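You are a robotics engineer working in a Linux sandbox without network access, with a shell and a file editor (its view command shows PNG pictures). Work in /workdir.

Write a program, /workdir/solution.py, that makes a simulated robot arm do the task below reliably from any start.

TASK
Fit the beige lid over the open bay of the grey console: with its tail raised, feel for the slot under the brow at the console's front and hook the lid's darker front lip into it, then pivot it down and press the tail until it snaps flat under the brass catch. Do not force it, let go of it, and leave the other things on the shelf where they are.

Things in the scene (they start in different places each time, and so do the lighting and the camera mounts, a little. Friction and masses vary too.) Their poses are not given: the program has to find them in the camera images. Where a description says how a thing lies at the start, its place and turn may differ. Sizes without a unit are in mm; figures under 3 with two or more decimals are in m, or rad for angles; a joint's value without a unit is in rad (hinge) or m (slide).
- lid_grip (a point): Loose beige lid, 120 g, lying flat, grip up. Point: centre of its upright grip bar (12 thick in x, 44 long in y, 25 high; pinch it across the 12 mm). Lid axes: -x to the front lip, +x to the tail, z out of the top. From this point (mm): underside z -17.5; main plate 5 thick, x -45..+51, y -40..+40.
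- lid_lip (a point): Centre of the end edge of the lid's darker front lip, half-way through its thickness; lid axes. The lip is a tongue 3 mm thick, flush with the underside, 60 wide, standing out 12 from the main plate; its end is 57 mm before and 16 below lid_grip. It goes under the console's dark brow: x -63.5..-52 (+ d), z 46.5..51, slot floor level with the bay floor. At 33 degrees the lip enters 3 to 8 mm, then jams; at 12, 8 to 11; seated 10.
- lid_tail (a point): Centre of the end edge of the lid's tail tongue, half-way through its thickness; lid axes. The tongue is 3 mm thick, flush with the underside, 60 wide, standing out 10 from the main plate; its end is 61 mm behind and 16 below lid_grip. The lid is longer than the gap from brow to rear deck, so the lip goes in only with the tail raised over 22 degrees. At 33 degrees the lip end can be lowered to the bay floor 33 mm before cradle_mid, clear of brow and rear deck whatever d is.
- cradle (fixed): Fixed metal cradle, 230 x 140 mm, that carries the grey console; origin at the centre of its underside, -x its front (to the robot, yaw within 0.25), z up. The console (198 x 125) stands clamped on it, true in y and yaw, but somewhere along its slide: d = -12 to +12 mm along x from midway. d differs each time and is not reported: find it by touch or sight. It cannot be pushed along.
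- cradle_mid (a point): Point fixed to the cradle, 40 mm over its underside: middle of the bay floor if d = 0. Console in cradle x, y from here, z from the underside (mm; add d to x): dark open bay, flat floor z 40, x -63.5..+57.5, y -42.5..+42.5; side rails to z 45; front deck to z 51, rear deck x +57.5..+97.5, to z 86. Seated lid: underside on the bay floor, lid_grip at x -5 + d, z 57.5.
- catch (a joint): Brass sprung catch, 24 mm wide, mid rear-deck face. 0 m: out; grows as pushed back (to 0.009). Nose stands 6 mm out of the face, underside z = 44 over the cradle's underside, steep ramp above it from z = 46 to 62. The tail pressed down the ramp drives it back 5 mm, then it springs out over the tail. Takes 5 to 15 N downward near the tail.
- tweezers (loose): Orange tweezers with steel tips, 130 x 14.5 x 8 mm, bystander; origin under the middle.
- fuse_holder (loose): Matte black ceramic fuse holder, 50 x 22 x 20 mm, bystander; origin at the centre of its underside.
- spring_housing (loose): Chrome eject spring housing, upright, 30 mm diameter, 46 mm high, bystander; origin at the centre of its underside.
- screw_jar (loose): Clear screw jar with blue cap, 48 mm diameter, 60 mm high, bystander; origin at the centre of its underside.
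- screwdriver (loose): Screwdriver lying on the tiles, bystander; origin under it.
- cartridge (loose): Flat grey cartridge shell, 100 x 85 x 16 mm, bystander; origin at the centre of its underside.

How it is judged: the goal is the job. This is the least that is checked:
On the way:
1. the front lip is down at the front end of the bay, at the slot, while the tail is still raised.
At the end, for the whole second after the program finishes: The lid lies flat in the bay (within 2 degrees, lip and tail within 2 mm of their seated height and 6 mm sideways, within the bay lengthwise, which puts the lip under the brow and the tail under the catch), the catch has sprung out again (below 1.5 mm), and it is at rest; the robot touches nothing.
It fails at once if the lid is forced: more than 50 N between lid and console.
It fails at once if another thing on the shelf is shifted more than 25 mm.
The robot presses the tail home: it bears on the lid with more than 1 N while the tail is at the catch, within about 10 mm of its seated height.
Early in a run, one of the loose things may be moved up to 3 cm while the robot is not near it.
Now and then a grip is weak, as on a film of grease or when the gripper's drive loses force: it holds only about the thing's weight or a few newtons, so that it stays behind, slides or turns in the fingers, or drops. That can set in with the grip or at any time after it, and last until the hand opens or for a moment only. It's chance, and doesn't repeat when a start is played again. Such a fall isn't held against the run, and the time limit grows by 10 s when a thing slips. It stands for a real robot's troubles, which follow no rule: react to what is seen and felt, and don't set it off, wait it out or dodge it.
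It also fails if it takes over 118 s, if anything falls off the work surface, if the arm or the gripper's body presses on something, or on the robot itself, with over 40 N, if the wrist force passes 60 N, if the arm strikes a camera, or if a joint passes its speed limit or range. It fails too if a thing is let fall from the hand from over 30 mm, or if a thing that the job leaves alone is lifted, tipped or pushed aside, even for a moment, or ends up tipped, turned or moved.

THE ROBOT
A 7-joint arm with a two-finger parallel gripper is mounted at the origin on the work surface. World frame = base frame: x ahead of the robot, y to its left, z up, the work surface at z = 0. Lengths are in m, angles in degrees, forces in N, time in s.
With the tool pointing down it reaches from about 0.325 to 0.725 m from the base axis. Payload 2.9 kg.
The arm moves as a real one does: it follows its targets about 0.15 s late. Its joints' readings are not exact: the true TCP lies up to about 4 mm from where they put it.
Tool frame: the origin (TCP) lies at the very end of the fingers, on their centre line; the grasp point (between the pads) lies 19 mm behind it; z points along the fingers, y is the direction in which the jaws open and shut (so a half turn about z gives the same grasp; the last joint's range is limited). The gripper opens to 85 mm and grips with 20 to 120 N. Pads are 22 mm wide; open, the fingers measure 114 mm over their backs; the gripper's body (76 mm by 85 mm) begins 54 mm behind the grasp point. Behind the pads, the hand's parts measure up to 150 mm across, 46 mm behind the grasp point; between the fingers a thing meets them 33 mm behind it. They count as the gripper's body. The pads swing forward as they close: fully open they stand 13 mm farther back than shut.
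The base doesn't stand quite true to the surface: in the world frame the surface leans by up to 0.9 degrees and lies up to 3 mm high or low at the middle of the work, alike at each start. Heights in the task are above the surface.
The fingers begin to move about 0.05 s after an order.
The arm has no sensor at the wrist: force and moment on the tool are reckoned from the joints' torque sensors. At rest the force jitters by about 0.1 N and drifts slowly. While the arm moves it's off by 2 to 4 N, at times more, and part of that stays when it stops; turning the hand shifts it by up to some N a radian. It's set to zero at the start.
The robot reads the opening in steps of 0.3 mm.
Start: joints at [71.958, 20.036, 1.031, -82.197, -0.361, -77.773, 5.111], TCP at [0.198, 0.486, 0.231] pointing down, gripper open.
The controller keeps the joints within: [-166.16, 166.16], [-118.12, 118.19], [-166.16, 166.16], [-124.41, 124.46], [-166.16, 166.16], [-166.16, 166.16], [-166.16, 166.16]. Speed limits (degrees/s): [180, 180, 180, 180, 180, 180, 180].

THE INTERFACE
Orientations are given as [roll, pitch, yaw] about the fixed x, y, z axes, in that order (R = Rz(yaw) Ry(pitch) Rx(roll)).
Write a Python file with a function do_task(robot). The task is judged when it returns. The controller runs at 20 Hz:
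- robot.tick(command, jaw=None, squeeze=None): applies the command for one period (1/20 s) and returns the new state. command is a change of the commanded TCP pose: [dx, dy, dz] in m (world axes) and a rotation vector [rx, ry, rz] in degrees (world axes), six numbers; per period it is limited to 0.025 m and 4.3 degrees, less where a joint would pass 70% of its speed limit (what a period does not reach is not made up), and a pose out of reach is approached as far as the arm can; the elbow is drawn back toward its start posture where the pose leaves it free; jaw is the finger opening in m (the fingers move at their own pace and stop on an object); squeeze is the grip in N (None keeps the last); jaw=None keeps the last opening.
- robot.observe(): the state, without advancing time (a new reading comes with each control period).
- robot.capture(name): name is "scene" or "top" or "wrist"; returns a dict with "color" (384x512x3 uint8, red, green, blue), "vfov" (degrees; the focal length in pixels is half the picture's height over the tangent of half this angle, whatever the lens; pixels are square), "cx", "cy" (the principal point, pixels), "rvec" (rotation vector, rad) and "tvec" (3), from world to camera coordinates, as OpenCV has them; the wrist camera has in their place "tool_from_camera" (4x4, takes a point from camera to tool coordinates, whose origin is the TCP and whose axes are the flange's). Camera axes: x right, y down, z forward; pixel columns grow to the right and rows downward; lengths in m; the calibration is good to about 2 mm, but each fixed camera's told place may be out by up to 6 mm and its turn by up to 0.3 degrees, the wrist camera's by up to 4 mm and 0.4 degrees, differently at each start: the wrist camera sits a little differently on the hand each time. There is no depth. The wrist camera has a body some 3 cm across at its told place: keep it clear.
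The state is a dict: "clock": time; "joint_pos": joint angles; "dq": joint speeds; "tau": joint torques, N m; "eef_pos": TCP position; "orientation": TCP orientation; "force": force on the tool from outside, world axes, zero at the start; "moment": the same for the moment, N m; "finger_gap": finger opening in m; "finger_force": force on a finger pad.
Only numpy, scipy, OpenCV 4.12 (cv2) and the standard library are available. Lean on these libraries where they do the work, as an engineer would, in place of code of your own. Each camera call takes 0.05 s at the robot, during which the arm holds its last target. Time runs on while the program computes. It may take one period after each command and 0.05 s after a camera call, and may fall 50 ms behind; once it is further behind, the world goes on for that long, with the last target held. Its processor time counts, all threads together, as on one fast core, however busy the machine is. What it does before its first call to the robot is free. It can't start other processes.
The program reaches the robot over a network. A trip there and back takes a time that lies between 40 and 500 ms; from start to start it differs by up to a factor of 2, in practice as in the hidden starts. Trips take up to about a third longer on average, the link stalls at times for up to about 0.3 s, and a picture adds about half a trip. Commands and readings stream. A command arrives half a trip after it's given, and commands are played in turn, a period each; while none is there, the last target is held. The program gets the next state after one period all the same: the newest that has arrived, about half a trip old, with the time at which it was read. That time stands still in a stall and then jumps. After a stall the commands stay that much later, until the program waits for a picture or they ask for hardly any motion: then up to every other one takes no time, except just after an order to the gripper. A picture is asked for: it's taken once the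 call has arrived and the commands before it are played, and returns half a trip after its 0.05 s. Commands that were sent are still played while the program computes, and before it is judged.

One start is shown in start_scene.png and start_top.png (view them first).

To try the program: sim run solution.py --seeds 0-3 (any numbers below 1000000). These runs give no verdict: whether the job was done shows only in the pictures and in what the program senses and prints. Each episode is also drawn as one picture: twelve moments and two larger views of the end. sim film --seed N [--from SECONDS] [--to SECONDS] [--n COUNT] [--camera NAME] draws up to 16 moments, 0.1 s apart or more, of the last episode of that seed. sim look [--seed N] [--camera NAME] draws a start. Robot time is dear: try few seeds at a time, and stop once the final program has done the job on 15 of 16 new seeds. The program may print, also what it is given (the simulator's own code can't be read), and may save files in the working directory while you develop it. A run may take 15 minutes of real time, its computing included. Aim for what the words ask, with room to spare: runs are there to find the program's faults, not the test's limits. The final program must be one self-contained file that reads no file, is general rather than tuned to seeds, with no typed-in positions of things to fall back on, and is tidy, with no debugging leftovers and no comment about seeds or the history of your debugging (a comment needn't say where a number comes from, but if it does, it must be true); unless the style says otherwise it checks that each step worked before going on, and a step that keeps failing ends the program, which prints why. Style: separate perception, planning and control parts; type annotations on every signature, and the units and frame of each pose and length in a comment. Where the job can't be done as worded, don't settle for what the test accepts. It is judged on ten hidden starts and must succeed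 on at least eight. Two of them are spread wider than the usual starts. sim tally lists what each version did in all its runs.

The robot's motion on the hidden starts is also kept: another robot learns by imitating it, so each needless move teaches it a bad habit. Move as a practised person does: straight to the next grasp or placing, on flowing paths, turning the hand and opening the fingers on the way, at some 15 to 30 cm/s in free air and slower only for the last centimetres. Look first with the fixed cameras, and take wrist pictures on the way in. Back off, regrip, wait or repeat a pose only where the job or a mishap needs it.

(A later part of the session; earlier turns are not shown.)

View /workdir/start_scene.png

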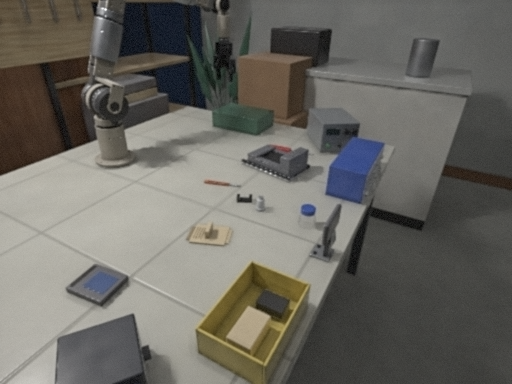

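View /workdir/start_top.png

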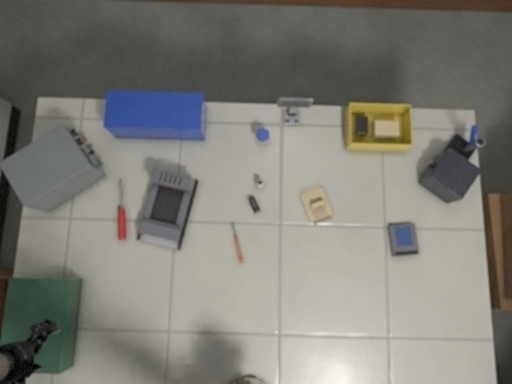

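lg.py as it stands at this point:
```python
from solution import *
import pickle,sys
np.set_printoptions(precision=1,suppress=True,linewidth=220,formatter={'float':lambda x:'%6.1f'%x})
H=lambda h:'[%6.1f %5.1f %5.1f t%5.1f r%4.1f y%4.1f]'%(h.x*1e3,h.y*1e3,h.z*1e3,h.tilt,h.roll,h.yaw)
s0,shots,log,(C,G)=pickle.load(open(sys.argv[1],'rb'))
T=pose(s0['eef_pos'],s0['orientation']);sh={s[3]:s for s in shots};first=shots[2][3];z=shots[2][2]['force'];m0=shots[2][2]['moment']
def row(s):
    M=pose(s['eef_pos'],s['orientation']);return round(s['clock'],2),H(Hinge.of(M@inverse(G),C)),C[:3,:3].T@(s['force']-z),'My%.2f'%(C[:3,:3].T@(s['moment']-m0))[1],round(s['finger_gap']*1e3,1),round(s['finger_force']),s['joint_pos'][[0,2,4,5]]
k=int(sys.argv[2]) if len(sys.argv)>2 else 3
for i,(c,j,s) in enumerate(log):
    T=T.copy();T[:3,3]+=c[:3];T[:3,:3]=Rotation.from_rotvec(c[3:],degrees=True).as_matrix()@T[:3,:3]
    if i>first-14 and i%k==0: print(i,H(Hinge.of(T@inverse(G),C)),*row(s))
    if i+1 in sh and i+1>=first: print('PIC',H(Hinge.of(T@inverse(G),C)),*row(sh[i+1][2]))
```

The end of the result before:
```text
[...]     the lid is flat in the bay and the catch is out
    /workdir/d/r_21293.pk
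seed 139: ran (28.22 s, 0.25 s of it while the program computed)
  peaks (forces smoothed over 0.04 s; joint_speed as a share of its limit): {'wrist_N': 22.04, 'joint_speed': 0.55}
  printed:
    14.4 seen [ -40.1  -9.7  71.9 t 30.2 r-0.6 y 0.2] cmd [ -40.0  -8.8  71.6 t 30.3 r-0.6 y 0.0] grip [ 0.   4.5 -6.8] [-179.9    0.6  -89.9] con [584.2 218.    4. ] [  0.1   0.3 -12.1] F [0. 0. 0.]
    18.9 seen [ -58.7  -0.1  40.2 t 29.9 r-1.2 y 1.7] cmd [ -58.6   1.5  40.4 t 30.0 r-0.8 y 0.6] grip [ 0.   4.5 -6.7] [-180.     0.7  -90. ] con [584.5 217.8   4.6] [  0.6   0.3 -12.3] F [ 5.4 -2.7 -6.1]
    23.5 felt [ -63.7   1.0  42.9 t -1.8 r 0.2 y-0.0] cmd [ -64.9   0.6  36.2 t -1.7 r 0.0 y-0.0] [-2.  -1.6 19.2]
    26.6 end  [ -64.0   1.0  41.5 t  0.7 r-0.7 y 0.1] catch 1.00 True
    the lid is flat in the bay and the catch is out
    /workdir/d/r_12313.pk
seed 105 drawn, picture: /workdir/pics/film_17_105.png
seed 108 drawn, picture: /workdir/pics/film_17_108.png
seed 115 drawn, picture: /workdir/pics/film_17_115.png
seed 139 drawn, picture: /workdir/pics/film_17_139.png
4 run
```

```bash
cd /workdir; sed -i "s/s\['joint_pos'\]\[\[0,2,4,5\]\]/s['joint_pos']/" lg.py; python3 lg.py d/r_00091.pk 4 | head -62| cut -c1-190;echo; python3 lg.py d/r_21293.pk 4 | cut -c1-190
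```

```text
164 [ -25.1   6.4  70.8 t 30.2 r 2.2 y 0.6] 9.48 [ -24.3   2.4  90.8 t 30.5 r 2.1 y 0.7] [   0.6    0.7    0.1] My0.04 9.9 74 [   0.7   31.8   -5.2  -86.8    8.0  -31.5  -98.7]
168 [ -25.1   6.4  70.8 t 30.2 r 2.2 y 0.6] 9.69 [ -25.1   3.8  77.4 t 30.4 r 2.1 y 0.6] [   0.1    0.3    0.1] My0.03 9.9 74 [   0.8   32.6   -5.1  -87.7    8.0  -29.9  -98.5]
172 [ -25.1   6.4  70.8 t 30.2 r 2.2 y 0.6] 9.88 [ -24.8   9.4  72.4 t 30.4 r 2.3 y 0.8] [   0.4   -0.0   -0.0] My0.00 9.9 74 [   1.0   32.9   -4.8  -88.0    8.0  -29.3  -98.4]
PIC [ -25.1   6.4  70.8 t 30.2 r 2.2 y 0.6] 10.65 [ -25.5   5.4  69.8 t 30.2 r 2.1 y 0.8] [   0.0    0.0    0.0] My0.00 9.9 74 [   0.2   32.9   -4.0  -88.3    6.9  -29.0  -97.8]
176 [ -25.2   6.3  70.6 t 30.2 r 2.2 y 0.6] 10.75 [ -25.5   5.4  69.8 t 30.2 r 2.1 y 0.8] [   0.1    0.2   -0.1] My-0.00 9.9 74 [   0.2   32.9   -4.0  -88.3    6.9  -29.0  -97.8]
180 [ -28.5   4.9  66.2 t 30.4 r 1.9 y 0.6] 10.95 [ -25.5   5.4  69.8 t 30.2 r 2.1 y 0.8] [   0.1    0.1   -0.1] My0.00 9.9 74 [   0.2   32.9   -4.0  -88.3    6.9  -29.0  -97.8]
184 [ -36.3   1.5  55.4 t 31.0 r 1.1 y 0.4] 11.12 [ -25.5   5.4  69.8 t 30.2 r 2.1 y 0.8] [   0.1    0.2   -0.0] My0.00 9.9 74 [   0.2   32.9   -4.0  -88.3    6.9  -29.0  -97.8]
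188 [ -41.5  -0.7  45.8 t 31.3 r 0.6 y 0.3] 11.12 [ -25.5   5.4  69.8 t 30.2 r 2.1 y 0.8] [   0.1    0.2   -0.0] My0.00 9.9 74 [   0.2   32.9   -4.0  -88.3    6.9  -29.0  -97.8]
192 [ -42.0  -1.0  40.2 t 31.4 r 0.5 y 0.3] 11.56 [ -28.4   4.9  65.5 t 30.4 r 1.9 y 0.7] [  -0.1    0.0    0.5] My-0.04 9.9 74 [   0.2   32.8   -3.9  -89.4    6.6  -27.8  -97.4]
196 [ -42.0  -1.0  38.3 t 31.4 r 0.5 y 0.3] 11.75 [ -30.0   3.1  64.0 t 30.7 r 1.6 y 0.6] [   0.4    0.4    0.5] My-0.04 9.9 74 [   0.5   32.6   -4.3  -90.1    6.5  -27.0  -97.3]
200 [ -42.6  -1.1  37.9 t 31.4 r 0.5 y 0.3] 11.95 [ -37.4   0.5  54.0 t 31.1 r 0.9 y 0.5] [   0.0    1.4   -1.1] My0.11 9.9 74 [   1.3   32.6   -5.2  -92.3    6.3  -24.3  -96.8]
204 [ -43.8  -1.0  37.1 t 31.4 r 0.5 y 0.3] 12.15 [ -40.7  -1.3  48.1 t 31.7 r 0.4 y 0.5] [   0.3    0.7   -1.1] My0.14 9.9 74 [   1.7   32.6   -5.6  -93.8    6.1  -22.3  -96.5]
208 [ -45.0  -1.0  36.4 t 31.4 r 0.5 y 0.3] 12.35 [ -41.4  -1.9  43.2 t 31.7 r 0.3 y 0.5] [   0.7    0.8   -1.3] My0.18 9.9 74 [   1.7   32.9   -5.6  -94.2    6.1  -21.5  -96.4]
212 [ -46.1  -0.9  35.7 t 31.4 r 0.5 y 0.3] 12.55 [ -42.0  -2.4  39.9 t 31.6 r 0.2 y 0.5] [   0.6    0.3   -0.8] My0.16 9.9 74 [   1.7   33.2   -5.6  -94.3    6.0  -21.3  -96.4]
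216 [ -46.9  -0.7  35.0 t 31.4 r 0.5 y 0.3] 12.76 [ -42.2  -2.3  38.8 t 31.6 r 0.1 y 0.7] [   0.7    0.3    2.1] My0.02 9.9 74 [   1.7   33.2   -5.5  -94.5    5.9  -21.0  -96.5]
220 [ -49.4  -0.6  39.2 t 31.4 r 0.5 y 0.3] 12.96 [ -42.0  -2.3  38.4 t 31.7 r 0.1 y 0.7] [   1.5    0.7    7.8] My-0.44 10.2 75 [   1.6   33.2   -5.4  -94.6    5.8  -20.7  -96.4]
224 [ -52.6  -0.4  39.1 t 31.4 r 0.5 y 0.3] 13.15 [ -41.6  -2.4  38.0 t 32.0 r 0.1 y 0.7] [   0.2    1.5   11.4] My-0.41 10.2 75 [   1.5   33.2   -5.3  -94.8    5.7  -20.4  -96.4]
228 [ -55.8  -0.3  39.0 t 31.4 r 0.5 y 0.3] 13.36 [ -41.3  -2.4  37.7 t 32.1 r 0.1 y 0.7] [   0.6    1.9   16.3] My-0.79 10.2 76 [   1.5   33.2   -5.3  -95.0    5.6  -20.0  -96.3]
232 [ -58.4  -0.1  39.0 t 31.4 r 0.5 y 0.3] 13.55 [ -41.7  -2.3  38.1 t 32.2 r 0.1 y 0.7] [   2.3    0.7   11.3] My-0.81 10.2 75 [   1.5   33.1   -5.3  -95.1    5.6  -19.9  -96.2]
236 [ -59.0   0.0  38.9 t 31.4 r 0.5 y 0.3] 13.75 [ -45.4  -2.5  38.4 t 32.0 r 0.0 y 0.8] [   2.2   -0.0    7.7] My-0.81 10.2 74 [   1.5   32.7   -5.3  -95.6    5.6  -19.9  -96.3]
240 [ -59.6   0.2  38.9 t 31.4 r 0.5 y 0.3] 13.95 [ -49.5  -2.4  38.3 t 31.9 r 0.1 y 0.7] [   2.7    0.5    8.5] My-0.92 10.2 74 [   1.5   32.3   -5.3  -96.2    5.5  -19.9  -96.3]
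244 [ -60.2   0.4  38.9 t 31.4 r 0.5 y 0.3] 14.14 [ -52.7  -2.4  38.3 t 31.8 r 0.1 y 0.7] [   2.4    0.2    8.7] My-0.95 10.2 74 [   1.5   32.0   -5.3  -96.7    5.5  -19.7  -96.3]
248 [ -60.8   0.5  38.9 t 31.4 r 0.5 y 0.3] 14.35 [ -54.9  -2.4  38.2 t 31.8 r 0.1 y 0.7] [   2.1    0.8    8.9] My-0.98 10.2 74 [   1.5   31.8   -5.3  -97.1    5.5  -19.6  -96.3]
252 [ -61.4   0.7  38.9 t 31.4 r 0.5 y 0.3] 14.55 [ -55.7  -2.5  38.2 t 31.8 r 0.1 y 0.6] [   2.1    0.6    8.8] My-0.99 10.2 74 [   1.5   31.7   -5.3  -97.3    5.5  -19.5  -96.3]
256 [ -62.0   0.8  38.9 t 31.4 r 0.5 y 0.3] 14.75 [ -56.3  -2.4  38.2 t 31.8 r 0.1 y 0.6] [   1.8    0.5    8.8] My-1.05 10.2 74 [   1.5   31.6   -5.3  -97.4    5.6  -19.4  -96.3]
260 [ -62.6   1.0  38.9 t 31.4 r 0.5 y 0.3] 14.95 [ -57.0  -2.4  38.1 t 31.8 r 0.1 y 0.6] [   2.0    0.8    8.8] My-1.09 10.2 74 [   1.5   31.6   -5.3  -97.5    5.6  -19.4  -96.3]
264 [ -63.2   1.2  38.9 t 31.4 r 0.5 y 0.3] 15.15 [ -57.2  -2.5  38.3 t 31.9 r 0.1 y 0.6] [   3.4    0.9    7.4] My-1.25 10.2 74 [   1.5   31.5   -5.3  -97.6    5.5  -19.3  -96.2]
268 [ -63.8   1.3  38.8 t 31.4 r 0.5 y 0.3] 15.35 [ -57.4  -2.5  38.4 t 31.9 r 0.1 y 0.6] [   4.8    1.0    6.6] My-1.49 10.2 74 [   1.5   31.5   -5.3  -97.7    5.5  -19.2  -96.2]
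272 [ -61.6   1.4  38.9 t 31.4 r 0.5 y 0.3] 15.55 [ -57.6  -2.5  38.5 t 32.0 r 0.1 y 0.6] [   6.5    0.1    5.4] My-1.68 10.2 74 [   1.6   31.4   -5.3  -97.8    5.5  -19.1  -96.2]
276 [ -58.5   1.4  39.0 t 31.4 r 0.5 y 0.3] 15.76 [ -57.7  -2.4  38.6 t 32.1 r 0.0 y 0.7] [   8.0   -0.4    4.7] My-1.95 10.2 74 [   1.6   31.4   -5.3  -97.9    5.4  -19.0  -96.2]
280 [ -58.5   1.4  39.0 t 31.4 r 0.5 y 0.3] 15.96 [ -57.9  -2.4  38.7 t 32.1 r 0.0 y 0.7] [   9.1   -1.0    3.5] My-2.21 10.2 73 [   1.6   31.3   -5.3  -98.0    5.4  -18.9  -96.2]
PIC [ -58.5   1.4  39.0 t 31.4 r 0.5 y 0.3] 16.77 [ -57.8  -2.4  38.9 t 31.9 r 0.1 y 0.6] [   6.0   -0.4   -0.3] My-1.15 9.9 73 [   1.6   31.4   -5.3  -97.8    5.2  -19.2  -95.9]
284 [ -58.5   1.2  38.9 t 31.2 r 0.4 y 0.3] 16.83 [ -57.8  -2.3  38.8 t 31.9 r 0.1 y 0.6] [   6.0   -0.3   -0.5] My-1.16 9.9 73 [   1.6   31.4   -5.3  -97.8    5.2  -19.2  -95.9]
288 [ -59.3   0.6  38.9 t 29.1 r 0.1 y 0.1] 17.03 [ -57.8  -2.4  38.9 t 31.9 r 0.1 y 0.6] [   5.7   -0.5   -0.4] My-1.16 9.9 73 [   1.6   31.4   -5.3  -97.8    5.2  -19.2  -95.9]
292 [ -60.6   0.6  38.9 t 25.5 r 0.0 y-0.0] 17.23 [ -57.9  -2.4  38.8 t 31.9 r 0.1 y 0.6] [   6.1   -0.6   -0.5] My-1.13 9.9 73 [   1.6   31.4   -5.3  -97.8    5.2  -19.2  -95.9]
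296 [ -62.0   0.9  38.9 t 21.9 r 0.0 y-0.0] 17.43 [ -57.7  -2.3  38.8 t 31.3 r 0.1 y 0.4] [   4.4   -0.6    1.8] My-1.12 9.9 73 [   1.8   31.7   -5.5  -97.1    4.8  -20.2  -95.3]
300 [ -64.0   1.2  38.9 t 18.3 r 0.0 y-0.0] 17.63 [ -58.3  -1.8  38.7 t 28.7 r-0.1 y 0.3] [   3.6   -0.2    2.7] My-1.09 9.9 74 [   2.3   32.8   -5.9  -94.5    3.8  -24.3  -94.0]
304 [ -64.4   1.4  38.9 t 14.7 r 0.0 y-0.0] 17.83 [ -59.5  -1.1  38.8 t 25.2 r-0.3 y 0.3] [   3.9    0.1    3.7] My-1.11 10.2 74 [   2.4   34.3   -5.9  -91.1    2.8  -29.7  -93.1]
308 [ -64.4   1.5  38.9 t 11.3 r 0.0 y-0.0] 18.03 [ -61.0  -0.5  38.6 t 21.7 r-0.3 y 0.4] [   4.4    0.2    3.9] My-0.98 10.2 74 [   1.9   35.8   -5.2  -87.6    1.8  -35.2  -92.3]
312 [ -64.4   1.5  38.9 t  8.7 r 0.0 y-0.0] 18.23 [ -61.6  -0.2  38.8 t 18.5 r-0.3 y 0.4] [   5.4   -0.5    3.5] My-1.33 10.2 74 [   1.4   37.4   -4.5  -84.2    0.9  -40.2  -91.8]
316 [ -64.4   1.5  38.9 t  6.6 r 0.0 y-0.0] 18.43 [ -62.0   0.0  38.7 t 15.1 r-0.3 y 0.4] [   4.7   -0.8    4.5] My-1.18 10.2 74 [   0.8   39.2   -3.5  -80.3   -0.1  -45.5  -91.2]
320 [ -64.4   1.5  38.9 t  4.9 r 0.0 y-0.0] 18.64 [ -62.3   0.1  38.5 t 11.7 r-0.2 y 0.4] [   5.5   -0.3    6.1] My-0.84 10.2 74 [   0.1   41.3   -2.4  -76.4   -1.1  -50.8  -90.7]
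324 [ -64.4   1.5  38.9 t  3.3 r 0.0 y-0.0] 18.82 [ -62.4   0.1  38.4 t  9.3 r-0.2 y 0.4] [   5.5    0.2    6.6] My-0.76 10.2 74 [  -0.5   42.8   -1.5  -73.4   -1.8  -54.6  -90.3]
328 [ -64.4   1.5  38.9 t  1.7 r 0.0 y-0.0] 19.03 [ -62.6   0.2  38.6 t  7.0 r-0.2 y 0.3] [   6.9    0.3    5.0] My-0.99 10.2 74 [  -1.0   44.3   -0.6  -70.7   -2.5  -58.1  -89.9]
332 [ -64.4   1.5  38.9 t  0.1 r-0.0 y-0.0] 19.23 [ -62.8   0.2  38.8 t  5.3 r-0.2 y 0.3] [   6.6    0.0    6.1] My-1.07 10.2 74 [  -1.4   45.4    0.2  -68.5   -3.1  -60.9  -89.7]
336 [ -64.4   1.4  38.9 t -1.5 r-0.0 y-0.0] 19.44 [ -62.8   0.4  38.7 t  3.6 r-0.1 y 0.3] [   7.6   -0.6    5.8] My-1.11 10.2 74 [  -1.8   46.7    0.9  -66.4   -3.7  -63.6  -89.4]
340 [ -64.4   1.4  38.6 t -1.9 r-0.0 y-0.0] 19.63 [ -62.8   0.4  38.6 t  2.1 r-0.1 y 0.3] [   7.1   -1.1    5.8] My-1.09 10.2 74 [  -2.1   47.8    1.6  -64.3   -4.3  -66.0  -89.2]
344 [ -64.4   1.3  38.2 t -1.9 r-0.0 y-0.0] 19.83 [ -63.1   0.4  39.4 t  0.4 r-0.1 y 0.3] [   4.2   -0.0   10.9] My-0.81 10.2 75 [  -2.4   49.0    2.4  -62.1   -4.8  -68.7  -89.0]
348 [ -64.4   1.3  37.8 t -1.9 r-0.0 y-0.0] 20.03 [ -63.6   0.4  40.9 t -1.1 r-0.1 y 0.3] [  -0.9    1.7   17.1] My-0.33 10.2 77 [  -2.7   50.1    3.0  -60.1   -5.4  -71.2  -88.9]
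352 [ -64.4   1.3  37.4 t -1.9 r-0.0 y-0.0] 20.23 [ -63.6   0.4  41.5 t -1.4 r-0.2 y 0.3] [  -0.7    2.0   18.3] My-0.35 10.2 77 [  -2.8   50.3    3.4  -59.6   -5.7  -71.9  -88.7]
356 [ -64.4   1.2  37.0 t -1.9 r-0.0 y-0.0] 20.43 [ -63.6   0.4  41.5 t -1.5 r-0.2 y 0.3] [  -1.0    1.8   19.0] My-0.38 10.2 77 [  -2.9   50.3    3.6  -59.6   -5.8  -72.0  -88.6]
360 [ -63.9   0.6  41.5 t -1.6 r-0.1 y 0.2] 20.63 [ -63.6   0.4  41.4 t -1.5 r-0.2 y 0.3] [  -0.8    1.9   19.2] My-0.34 10.2 77 [  -3.0   50.3    3.8  -59.6   -6.0  -72.0  -88.6]
364 [ -63.6   0.4  43.5 t -1.5 r-0.2 y 0.3] 20.83 [ -63.6   0.4  41.4 t -1.6 r-0.2 y 0.3] [  -1.5    2.2   19.9] My-0.22 10.2 78 [  -3.1   50.3    3.9  -59.6   -6.1  -72.1  -88.5]
368 [ -63.6   0.4  43.5 t -1.5 r-0.2 y 0.3] 21.04 [ -63.4   0.2  41.4 t -1.5 r-0.2 y 0.3] [  -1.7    2.0   20.2] My-0.21 10.2 78 [  -3.2   50.3    4.1  -59.6   -6.3  -72.0  -88.4]
372 [ -63.6   0.4  43.9 t -1.5 r-0.2 y 0.3] 21.23 [ -63.1  -0.1  41.5 t -1.5 r-0.2 y 0.3] [  -0.6    1.8   17.8] My-0.36 10.2 77 [  -3.2   50.3    4.2  -59.6   -6.4  -72.0  -88.4]
376 [ -63.5   0.6  48.9 t -1.5 r-0.1 y 0.3] 21.44 [ -63.3  -0.1  39.5 t -1.5 r-0.2 y 0.4] [   1.8    1.0    0.9] My-0.06 18.4 0 [  -3.3   50.4    4.4  -59.7   -6.5  -71.8  -88.4]
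380 [ -63.2  -0.8  65.5 t -1.2 r 0.3 y 0.4] 21.63 [ -64.2  -0.4  39.6 t -1.7 r-0.2 y 0.4] [   1.9   -0.1    2.6] My-0.17 41.8 0 [  -3.4   50.3    4.5  -59.8   -6.6  -71.9  -88.4]
384 [ -63.0  -5.4  89.5 t -0.6 r 1.3 y 0.6] 21.83 [ -64.0  -0.5  42.6 t -1.5 r-0.2 y 0.4] [   2.3    0.1    2.3] My-0.15 42.1 0 [  -3.5   50.0    4.6  -59.8   -6.7  -72.1  -88.3]
388 [ -63.0 -10.0 105.2 t  0.0 r 2.3 y 0.8] 22.03 [ -66.3  -0.1  48.7 t -1.8 r-0.2 y 0.4] [   2.6   -0.4    1.7] My-0.06 42.1 0 [  -3.6   49.5    4.8  -59.8   -6.8  -72.8  -88.3]
392 [ -63.0 -11.3 109.0 t  0.2 r 2.6 y 0.9] 22.24 [ -64.5  -3.7  68.9 t -1.2 r 0.1 y 0.6] [   3.8   -0.1    2.7] My-0.06 42.1 0 [  -4.2   48.3    5.3  -58.8   -6.7  -74.5  -89.0]
396 [ -63.0 -11.4 109.0 t  0.2 r 2.6 y 0.9] 22.43 [ -63.3  -7.8  91.2 t -0.4 r 1.2 y 0.8] [   2.4   -0.1    2.9] My-0.16 42.1 0 [  -5.4   46.9    6.0  -57.7   -5.9  -76.3  -90.2]
400 [ -63.0 -11.4 109.0 t  0.2 r 2.6 y 0.9] 22.62 [ -63.3 -11.6 104.9 t  0.1 r 2.1 y 0.9] [   2.2    1.1    2.2] My-0.11 42.1 0 [  -6.4   45.9    6.5  -57.0   -5.3  -77.3  -91.2]

204 [ -48.0  -5.2  77.7 t 30.1 r-0.6 y 1.7] 11.76 [ -48.0  -6.8 103.3 t 29.7 r 0.2 y 1.8] [  -0.6   -0.7   -0.3] My0.06 10.5 68 [  54.1    9.7  -15.7 -123.6  -35.6  -28.6  160.7]
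208 [ -48.0  -5.2  77.7 t 30.1 r-0.6 y 1.7] 11.97 [ -48.9  -1.1  91.5 t 30.1 r 0.2 y 1.3] [  -0.3   -0.6   -0.1] My0.06 10.5 68 [  59.4   12.4  -20.5 -123.7  -36.5  -26.3  163.8]
212 [ -48.0  -5.2  77.7 t 30.1 r-0.6 y 1.7] 12.17 [ -48.2  -3.0  83.4 t 30.2 r-0.2 y 1.8] [  -0.2   -0.6   -0.2] My0.04 10.5 68 [  61.6   14.1  -23.2 -123.8  -36.2  -24.6  163.7]
PIC [ -48.0  -5.2  77.7 t 30.1 r-0.6 y 1.7] 13.08 [ -48.6  -6.8  77.7 t 29.9 r-0.6 y 1.9] [   0.0    0.0    0.0] My0.00 10.5 68 [  62.7   15.2  -24.9 -123.9  -35.2  -23.7  162.9]
216 [ -48.0  -5.2  77.4 t 30.1 r-0.6 y 1.7] 13.25 [ -48.6  -6.8  77.7 t 29.9 r-0.6 y 1.9] [  -0.1   -0.0    0.2] My0.01 10.5 68 [  62.7   15.2  -24.9 -123.9  -35.2  -23.7  162.9]
220 [ -47.1  -4.3  71.7 t 30.3 r-0.5 y 1.4] 13.44 [ -48.6  -6.8  77.6 t 29.9 r-0.6 y 1.9] [  -0.1   -0.0    0.0] My-0.01 10.5 68 [  62.7   15.2  -24.9 -123.9  -35.2  -23.7  162.9]
224 [ -45.1  -2.1  57.9 t 30.9 r-0.2 y 0.6] 13.65 [ -48.6  -6.8  77.6 t 29.9 r-0.7 y 1.9] [   0.0   -0.2    0.1] My-0.01 10.5 68 [  62.7   15.2  -24.9 -123.9  -35.2  -23.7  162.9]
228 [ -43.8  -0.8  47.1 t 31.3 r-0.0 y 0.2] 13.85 [ -48.6  -6.9  77.4 t 29.9 r-0.6 y 1.9] [  -0.1   -0.0    0.4] My0.01 10.5 68 [  62.9   15.3  -25.1 -123.9  -35.2  -23.6  162.9]
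232 [ -43.6  -0.7  41.9 t 31.3 r-0.0 y 0.2] 14.03 [ -48.0  -6.3  73.7 t 30.1 r-0.6 y 1.7] [   0.1   -0.7    0.6] My0.01 10.5 68 [  64.3   16.3  -26.7 -123.9  -34.8  -22.6  163.1]
236 [ -43.6  -0.7  40.4 t 31.3 r-0.0 y 0.2] 14.24 [ -46.4  -4.4  61.7 t 30.5 r-0.3 y 1.1] [  -0.6   -2.3    0.0] My0.08 10.5 68 [  68.2   19.7  -31.1 -123.9  -33.2  -19.4  163.7]
240 [ -44.2  -0.7  40.1 t 31.3 r-0.0 y 0.2] 14.44 [ -45.0  -2.6  50.1 t 30.9 r-0.1 y 0.5] [  -0.0   -1.8    0.1] My0.00 10.5 68 [  71.1   23.1  -34.5 -123.9  -30.8  -16.3  163.6]
244 [ -45.4  -0.6  39.3 t 31.3 r-0.0 y 0.2] 14.65 [ -44.5  -2.4  43.2 t 31.1 r-0.1 y 0.4] [   0.2   -1.9   -0.6] My0.02 10.5 68 [  72.4   25.0  -36.1 -123.9  -28.8  -14.6  162.7]
248 [ -46.6  -0.4  38.6 t 31.3 r-0.0 y 0.2] 14.85 [ -43.5  -1.9  41.4 t 31.2 r 0.0 y 0.3] [  -1.0   -2.1    2.2] My0.05 10.5 69 [  72.9   25.8  -36.8 -123.7  -27.5  -14.0  161.8]
252 [ -49.3  -0.3  41.8 t 31.3 r-0.0 y 0.2] 15.05 [ -43.3  -1.8  41.2 t 31.2 r 0.1 y 0.2] [  -1.5   -2.0    5.1] My-0.07 10.5 69 [  73.4   26.1  -37.3 -123.6  -26.4  -13.9  160.9]
256 [ -52.5  -0.2  41.8 t 31.3 r-0.0 y 0.2] 15.25 [ -43.3  -1.7  41.1 t 31.3 r 0.2 y 0.1] [  -0.8   -1.9    7.9] My-0.34 10.5 69 [  74.0   26.5  -38.0 -123.4  -25.0  -13.7  159.9]
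260 [ -55.7  -0.1  41.7 t 31.3 r-0.0 y 0.2] 15.44 [ -43.2  -1.7  40.9 t 31.4 r 0.3 y 0.0] [  -0.7   -1.9   10.2] My-0.48 10.5 70 [  74.6   26.8  -38.6 -123.3  -23.8  -13.4  159.0]
264 [ -58.9   0.0  41.7 t 31.3 r-0.0 y 0.2] 15.65 [ -46.4  -2.7  41.6 t 31.3 r 0.1 y 0.0] [   0.4   -1.9    0.0] My-0.06 10.5 68 [  75.6   26.9  -39.4 -123.3  -22.4  -13.8  158.0]
268 [ -60.2   0.2  41.6 t 31.3 r-0.0 y 0.2] 15.84 [ -50.4  -0.8  42.8 t 31.2 r 0.2 y 0.2] [  -0.0   -1.3   -0.9] My0.05 10.5 68 [  77.1   27.0  -40.3 -123.3  -20.9  -14.0  157.1]
272 [ -60.8   0.1  41.6 t 31.3 r-0.0 y 0.2] 16.05 [ -53.8   0.5  43.1 t 31.3 r 0.2 y 0.3] [  -0.1   -1.3   -0.9] My0.07 10.5 68 [  78.6   27.3  -41.4 -123.3  -19.2  -14.1  156.1]
276 [ -60.6   0.0  41.6 t 31.3 r-0.0 y 0.2] 16.24 [ -57.2  -0.1  42.6 t 31.3 r 0.1 y 0.3] [   5.1   -1.2   -5.7] My-0.68 10.5 68 [  79.8   27.7  -42.3 -123.5  -17.6  -14.0  155.1]
280 [ -57.6   0.0  41.7 t 31.3 r-0.0 y 0.2] 16.45 [ -58.3  -0.2  42.6 t 31.4 r 0.1 y 0.4] [   9.9   -0.9  -10.0] My-1.32 10.5 68 [  80.6   28.0  -43.0 -123.5  -16.5  -13.8  154.2]
284 [ -57.6   0.0  41.7 t 31.3 r-0.0 y 0.2] 16.64 [ -59.1  -0.4  42.4 t 31.3 r 0.2 y 0.2] [  11.8   -0.1  -10.8] My-1.65 10.5 68 [  80.9   28.2  -43.4 -123.5  -15.7  -13.8  153.8]
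PIC [ -57.6   0.0  41.7 t 31.3 r-0.0 y 0.2] 17.62 [ -58.4  -2.5  41.7 t 31.1 r-0.2 y 0.3] [   2.0   -0.6   -4.7] My-0.14 10.5 69 [  80.8   28.5  -43.5 -123.0  -13.8  -14.3  151.7]
288 [ -57.9   0.1  41.7 t 31.1 r-0.0 y 0.1] 17.68 [ -58.3  -2.5  41.7 t 31.1 r-0.2 y 0.3] [   2.0   -0.6   -4.6] My-0.12 10.5 69 [  80.8   28.5  -43.5 -123.0  -13.8  -14.3  151.6]
292 [ -59.6   0.4  41.7 t 29.0 r-0.0 y 0.0] 17.87 [ -58.1  -2.3  41.8 t 31.1 r-0.2 y 0.3] [   2.6   -0.8   -4.2] My-0.26 10.5 69 [  80.7   28.5  -43.5 -123.0  -13.8  -14.3  151.6]
296 [ -61.1   0.6  41.7 t 25.4 r 0.0 y-0.0] 18.07 [ -58.0  -2.1  41.9 t 31.1 r-0.2 y 0.3] [   2.5   -0.6   -4.2] My-0.26 10.5 69 [  80.7   28.5  -43.5 -122.9  -13.8  -14.3  151.6]
300 [ -62.6   0.9  41.7 t 21.8 r 0.0 y-0.0] 18.27 [ -57.7  -1.1  41.6 t 31.1 r-0.1 y 0.4] [   0.2   -1.2    0.5] My-0.07 10.5 69 [  80.5   28.5  -43.3 -122.9  -13.7  -14.3  151.5]
304 [ -64.6   0.9  41.7 t 18.2 r 0.0 y-0.0] 18.48 [ -58.7   0.4  41.3 t 29.5 r-0.1 y 0.5] [   1.6   -1.3    2.4] My-0.49 10.5 70 [  77.7   27.3  -40.7 -121.9  -13.0  -16.2  149.6]
308 [ -64.9   0.9  41.7 t 14.6 r 0.0 y-0.0] 18.68 [ -59.6  -0.4  41.1 t 26.3 r-0.1 y 0.2] [   0.8   -0.7    2.9] My-0.40 10.5 70 [  71.3   25.1  -35.2 -120.0  -11.3  -20.2  145.5]
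312 [ -64.9   0.9  41.7 t 11.3 r 0.0 y-0.0] 18.88 [ -61.0  -0.5  41.0 t 22.8 r-0.1 y 0.2] [   0.8   -0.8    3.2] My-0.37 10.5 70 [  64.6   23.7  -29.7 -117.8   -8.6  -24.4  140.6]
316 [ -64.9   1.0  41.7 t  8.6 r 0.0 y-0.0] 19.07 [ -62.8  -0.6  40.9 t 19.4 r-0.1 y 0.1] [   1.0   -1.1    3.4] My-0.40 10.5 70 [  58.9   23.1  -25.1 -115.5   -5.5  -28.5  135.8]
320 [ -64.9   1.1  41.7 t  6.6 r 0.0 y-0.0] 19.27 [ -63.7  -0.5  41.9 t 15.7 r 0.0 y 0.1] [   2.1   -0.8   -3.6] My-0.62 10.5 69 [  53.3   23.1  -21.0 -112.9   -2.2  -32.8  131.0]
324 [ -64.9   1.1  41.7 t  4.9 r 0.0 y-0.0] 19.48 [ -64.2  -0.4  42.6 t 12.3 r 0.2 y 0.1] [   1.8   -0.6   -3.9] My-0.56 10.5 69 [  48.7   23.7  -17.8 -110.3    0.5  -36.9  127.1]
328 [ -64.9   1.2  41.7 t  3.3 r 0.0 y-0.0] 19.67 [ -64.5  -0.2  42.8 t  9.5 r 0.2 y 0.1] [   0.7   -0.5   -0.9] My-0.37 10.5 69 [  45.4   24.4  -15.5 -108.1    2.3  -40.2  124.5]
332 [ -64.9   1.2  41.7 t  1.7 r 0.0 y-0.0] 19.87 [ -64.7  -0.0  42.4 t  7.2 r 0.1 y 0.2] [   0.8   -1.3   -1.0] My-0.41 10.5 69 [  42.8   25.2  -13.6 -106.4    3.4  -42.8  122.8]
336 [ -64.9   1.2  41.7 t  0.1 r 0.0 y-0.0] 20.07 [ -64.9   0.0  42.2 t  5.3 r 0.1 y 0.2] [   0.2   -1.2    0.0] My-0.48 10.5 70 [  40.7   25.9  -12.1 -105.0    4.2  -45.0  121.6]
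340 [ -64.9   1.2  41.7 t -1.5 r 0.0 y-0.0] 20.27 [ -65.0   0.1  42.1 t  3.6 r 0.1 y 0.2] [   0.0   -1.1    0.4] My-0.46 10.5 70 [  38.9   26.5  -10.8 -103.8    4.7  -46.8  120.7]
344 [ -64.9   1.2  41.4 t -1.9 r 0.0 y-0.0] 20.48 [ -65.1   0.0  42.0 t  2.0 r 0.1 y 0.2] [   0.4   -1.4   -0.4] My-0.50 10.5 70 [  37.3   27.2   -9.6 -102.6    5.3  -48.6  119.8]
348 [ -64.9   1.2  41.0 t -1.9 r 0.0 y-0.0] 20.67 [ -65.2  -0.0  42.0 t  0.5 r 0.1 y 0.2] [   0.5   -1.2   -0.2] My-0.49 10.5 69 [  35.8   27.9   -8.5 -101.4    5.7  -50.4  119.1]
352 [ -64.9   1.2  40.6 t -1.9 r 0.0 y-0.0] 20.87 [ -64.1   0.1  43.1 t -1.0 r 0.1 y 0.4] [  -2.0   -1.7   10.2] My-0.56 10.5 71 [  34.3   28.5   -7.4 -100.1    6.1  -52.2  118.2]
356 [ -64.9   1.1  40.2 t -1.9 r 0.0 y-0.0] 21.07 [ -63.3   1.4  44.0 t -1.7 r 0.2 y 0.0] [  -2.2   -2.2   15.0] My-0.72 10.5 72 [  33.5   28.8   -6.7  -99.4    6.2  -53.1  118.4]
360 [ -64.9   0.9  39.8 t -1.9 r 0.0 y-0.0] 21.27 [ -63.2   1.8  44.0 t -1.8 r 0.2 y-0.1] [  -3.5   -3.2   17.9] My-0.61 10.5 73 [  33.1   28.8   -6.3  -99.4    6.0  -53.2  118.7]
364 [ -64.9   0.7  39.4 t -1.9 r 0.0 y-0.0] 21.48 [ -62.9   1.7  43.7 t -1.7 r 0.1 y 0.1] [  -5.1   -4.4   20.0] My-0.35 10.5 74 [  33.0   28.8   -5.9  -99.4    5.6  -53.2  118.9]
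368 [ -63.0   1.7  45.3 t -1.7 r 0.1 y 0.1] 21.68 [ -62.9   1.8  43.6 t -1.8 r 0.0 y 0.1] [  -8.4   -5.9   23.1] My0.12 10.5 76 [  32.7   28.8   -5.6  -99.4    5.4  -53.2  119.0]
372 [ -62.9   1.7  45.7 t -1.7 r 0.1 y 0.1] 21.87 [ -62.9   1.8  43.5 t -1.8 r 0.0 y 0.1] [ -10.4   -7.0   24.8] My0.49 10.5 77 [  32.6   28.8   -5.4  -99.4    5.3  -53.3  119.1]
376 [ -62.9   1.7  45.7 t -1.7 r 0.1 y 0.1] 22.07 [ -63.0   1.7  43.2 t -1.8 r-0.1 y 0.2] [  -9.4   -6.2   27.5] My0.24 10.5 78 [  32.5   28.8   -5.3  -99.5    5.1  -53.2  119.3]
380 [ -62.8   1.7  46.7 t -1.7 r 0.1 y 0.1] 22.27 [ -62.8   1.6  44.1 t -1.8 r-0.1 y 0.2] [  -3.2   -4.7   15.9] My-0.64 10.5 73 [  32.3   28.6   -4.9  -99.5    4.8  -53.4  119.4]
384 [ -62.6   1.9  54.1 t -1.7 r 0.1 y 0.1] 22.48 [ -62.9   2.5  44.1 t -2.0 r 0.3 y 0.1] [   1.5   -3.1    0.6] My-0.60 14.1 0 [  31.8   28.6   -4.5  -99.5    5.1  -53.3  119.3]
388 [ -62.2   4.1  74.3 t -1.3 r-0.1 y 0.1] 22.68 [ -62.7   3.1  44.4 t -2.0 r 0.3 y 0.1] [  -0.2   -1.4    0.2] My-0.47 41.8 0 [  31.6   28.5   -4.2  -99.5    4.9  -53.4  119.5]
392 [ -62.0   8.5  99.3 t -0.6 r-0.4 y-0.0] 22.88 [ -62.2   2.0  46.4 t -1.8 r 0.3 y 0.2] [   0.2   -1.2   -0.2] My-0.49 42.1 0 [  31.4   28.2   -4.0  -99.6    4.6  -53.5  119.5]
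396 [ -62.1  12.0 113.5 t -0.0 r-0.6 y-0.1] 23.07 [ -63.7   0.3  51.5 t -2.0 r 0.1 y 0.2] [  -0.4   -0.3   -0.5] My-0.44 42.1 0 [  31.2   27.6   -3.8  -99.6    4.4  -54.2  119.6]
400 [ -62.1  12.7 116.1 t  0.1 r-0.7 y-0.1] 23.27 [ -63.3  -0.3  67.8 t -1.8 r-0.1 y-0.0] [  -0.3   -0.4   -0.1] My-0.46 42.1 0 [  31.3   26.2   -3.8  -98.9    3.9  -56.3  120.3]
404 [ -62.1  12.7 116.1 t  0.1 r-0.7 y-0.1] 23.48 [ -62.1   5.4  92.7 t -1.0 r-0.2 y 0.1] [  -1.0   -1.1    0.7] My-0.32 42.1 0 [  32.1   24.2   -3.8  -97.4    3.0  -59.1  121.7]
408 [ -62.1  12.7 116.1 t  0.1 r-0.7 y-0.1] 23.68 [ -63.4  11.8 110.2 t -0.3 r-0.5 y 0.4] [  -0.6   -1.3    0.5] My-0.37 42.1 0 [  33.3   22.9   -3.8  -96.4    2.2  -61.0  122.9]
PIC [ -62.1  12.7 116.1 t  0.1 r-0.7 y-0.1] 24.55 [ -62.0  11.7 116.7 t -0.0 r-0.6 y 0.1] [  -0.4   -2.2   -0.1] My-0.42 42.1 0 [  32.9   22.4   -3.3  -96.0    1.6  -61.7  123.7]
```

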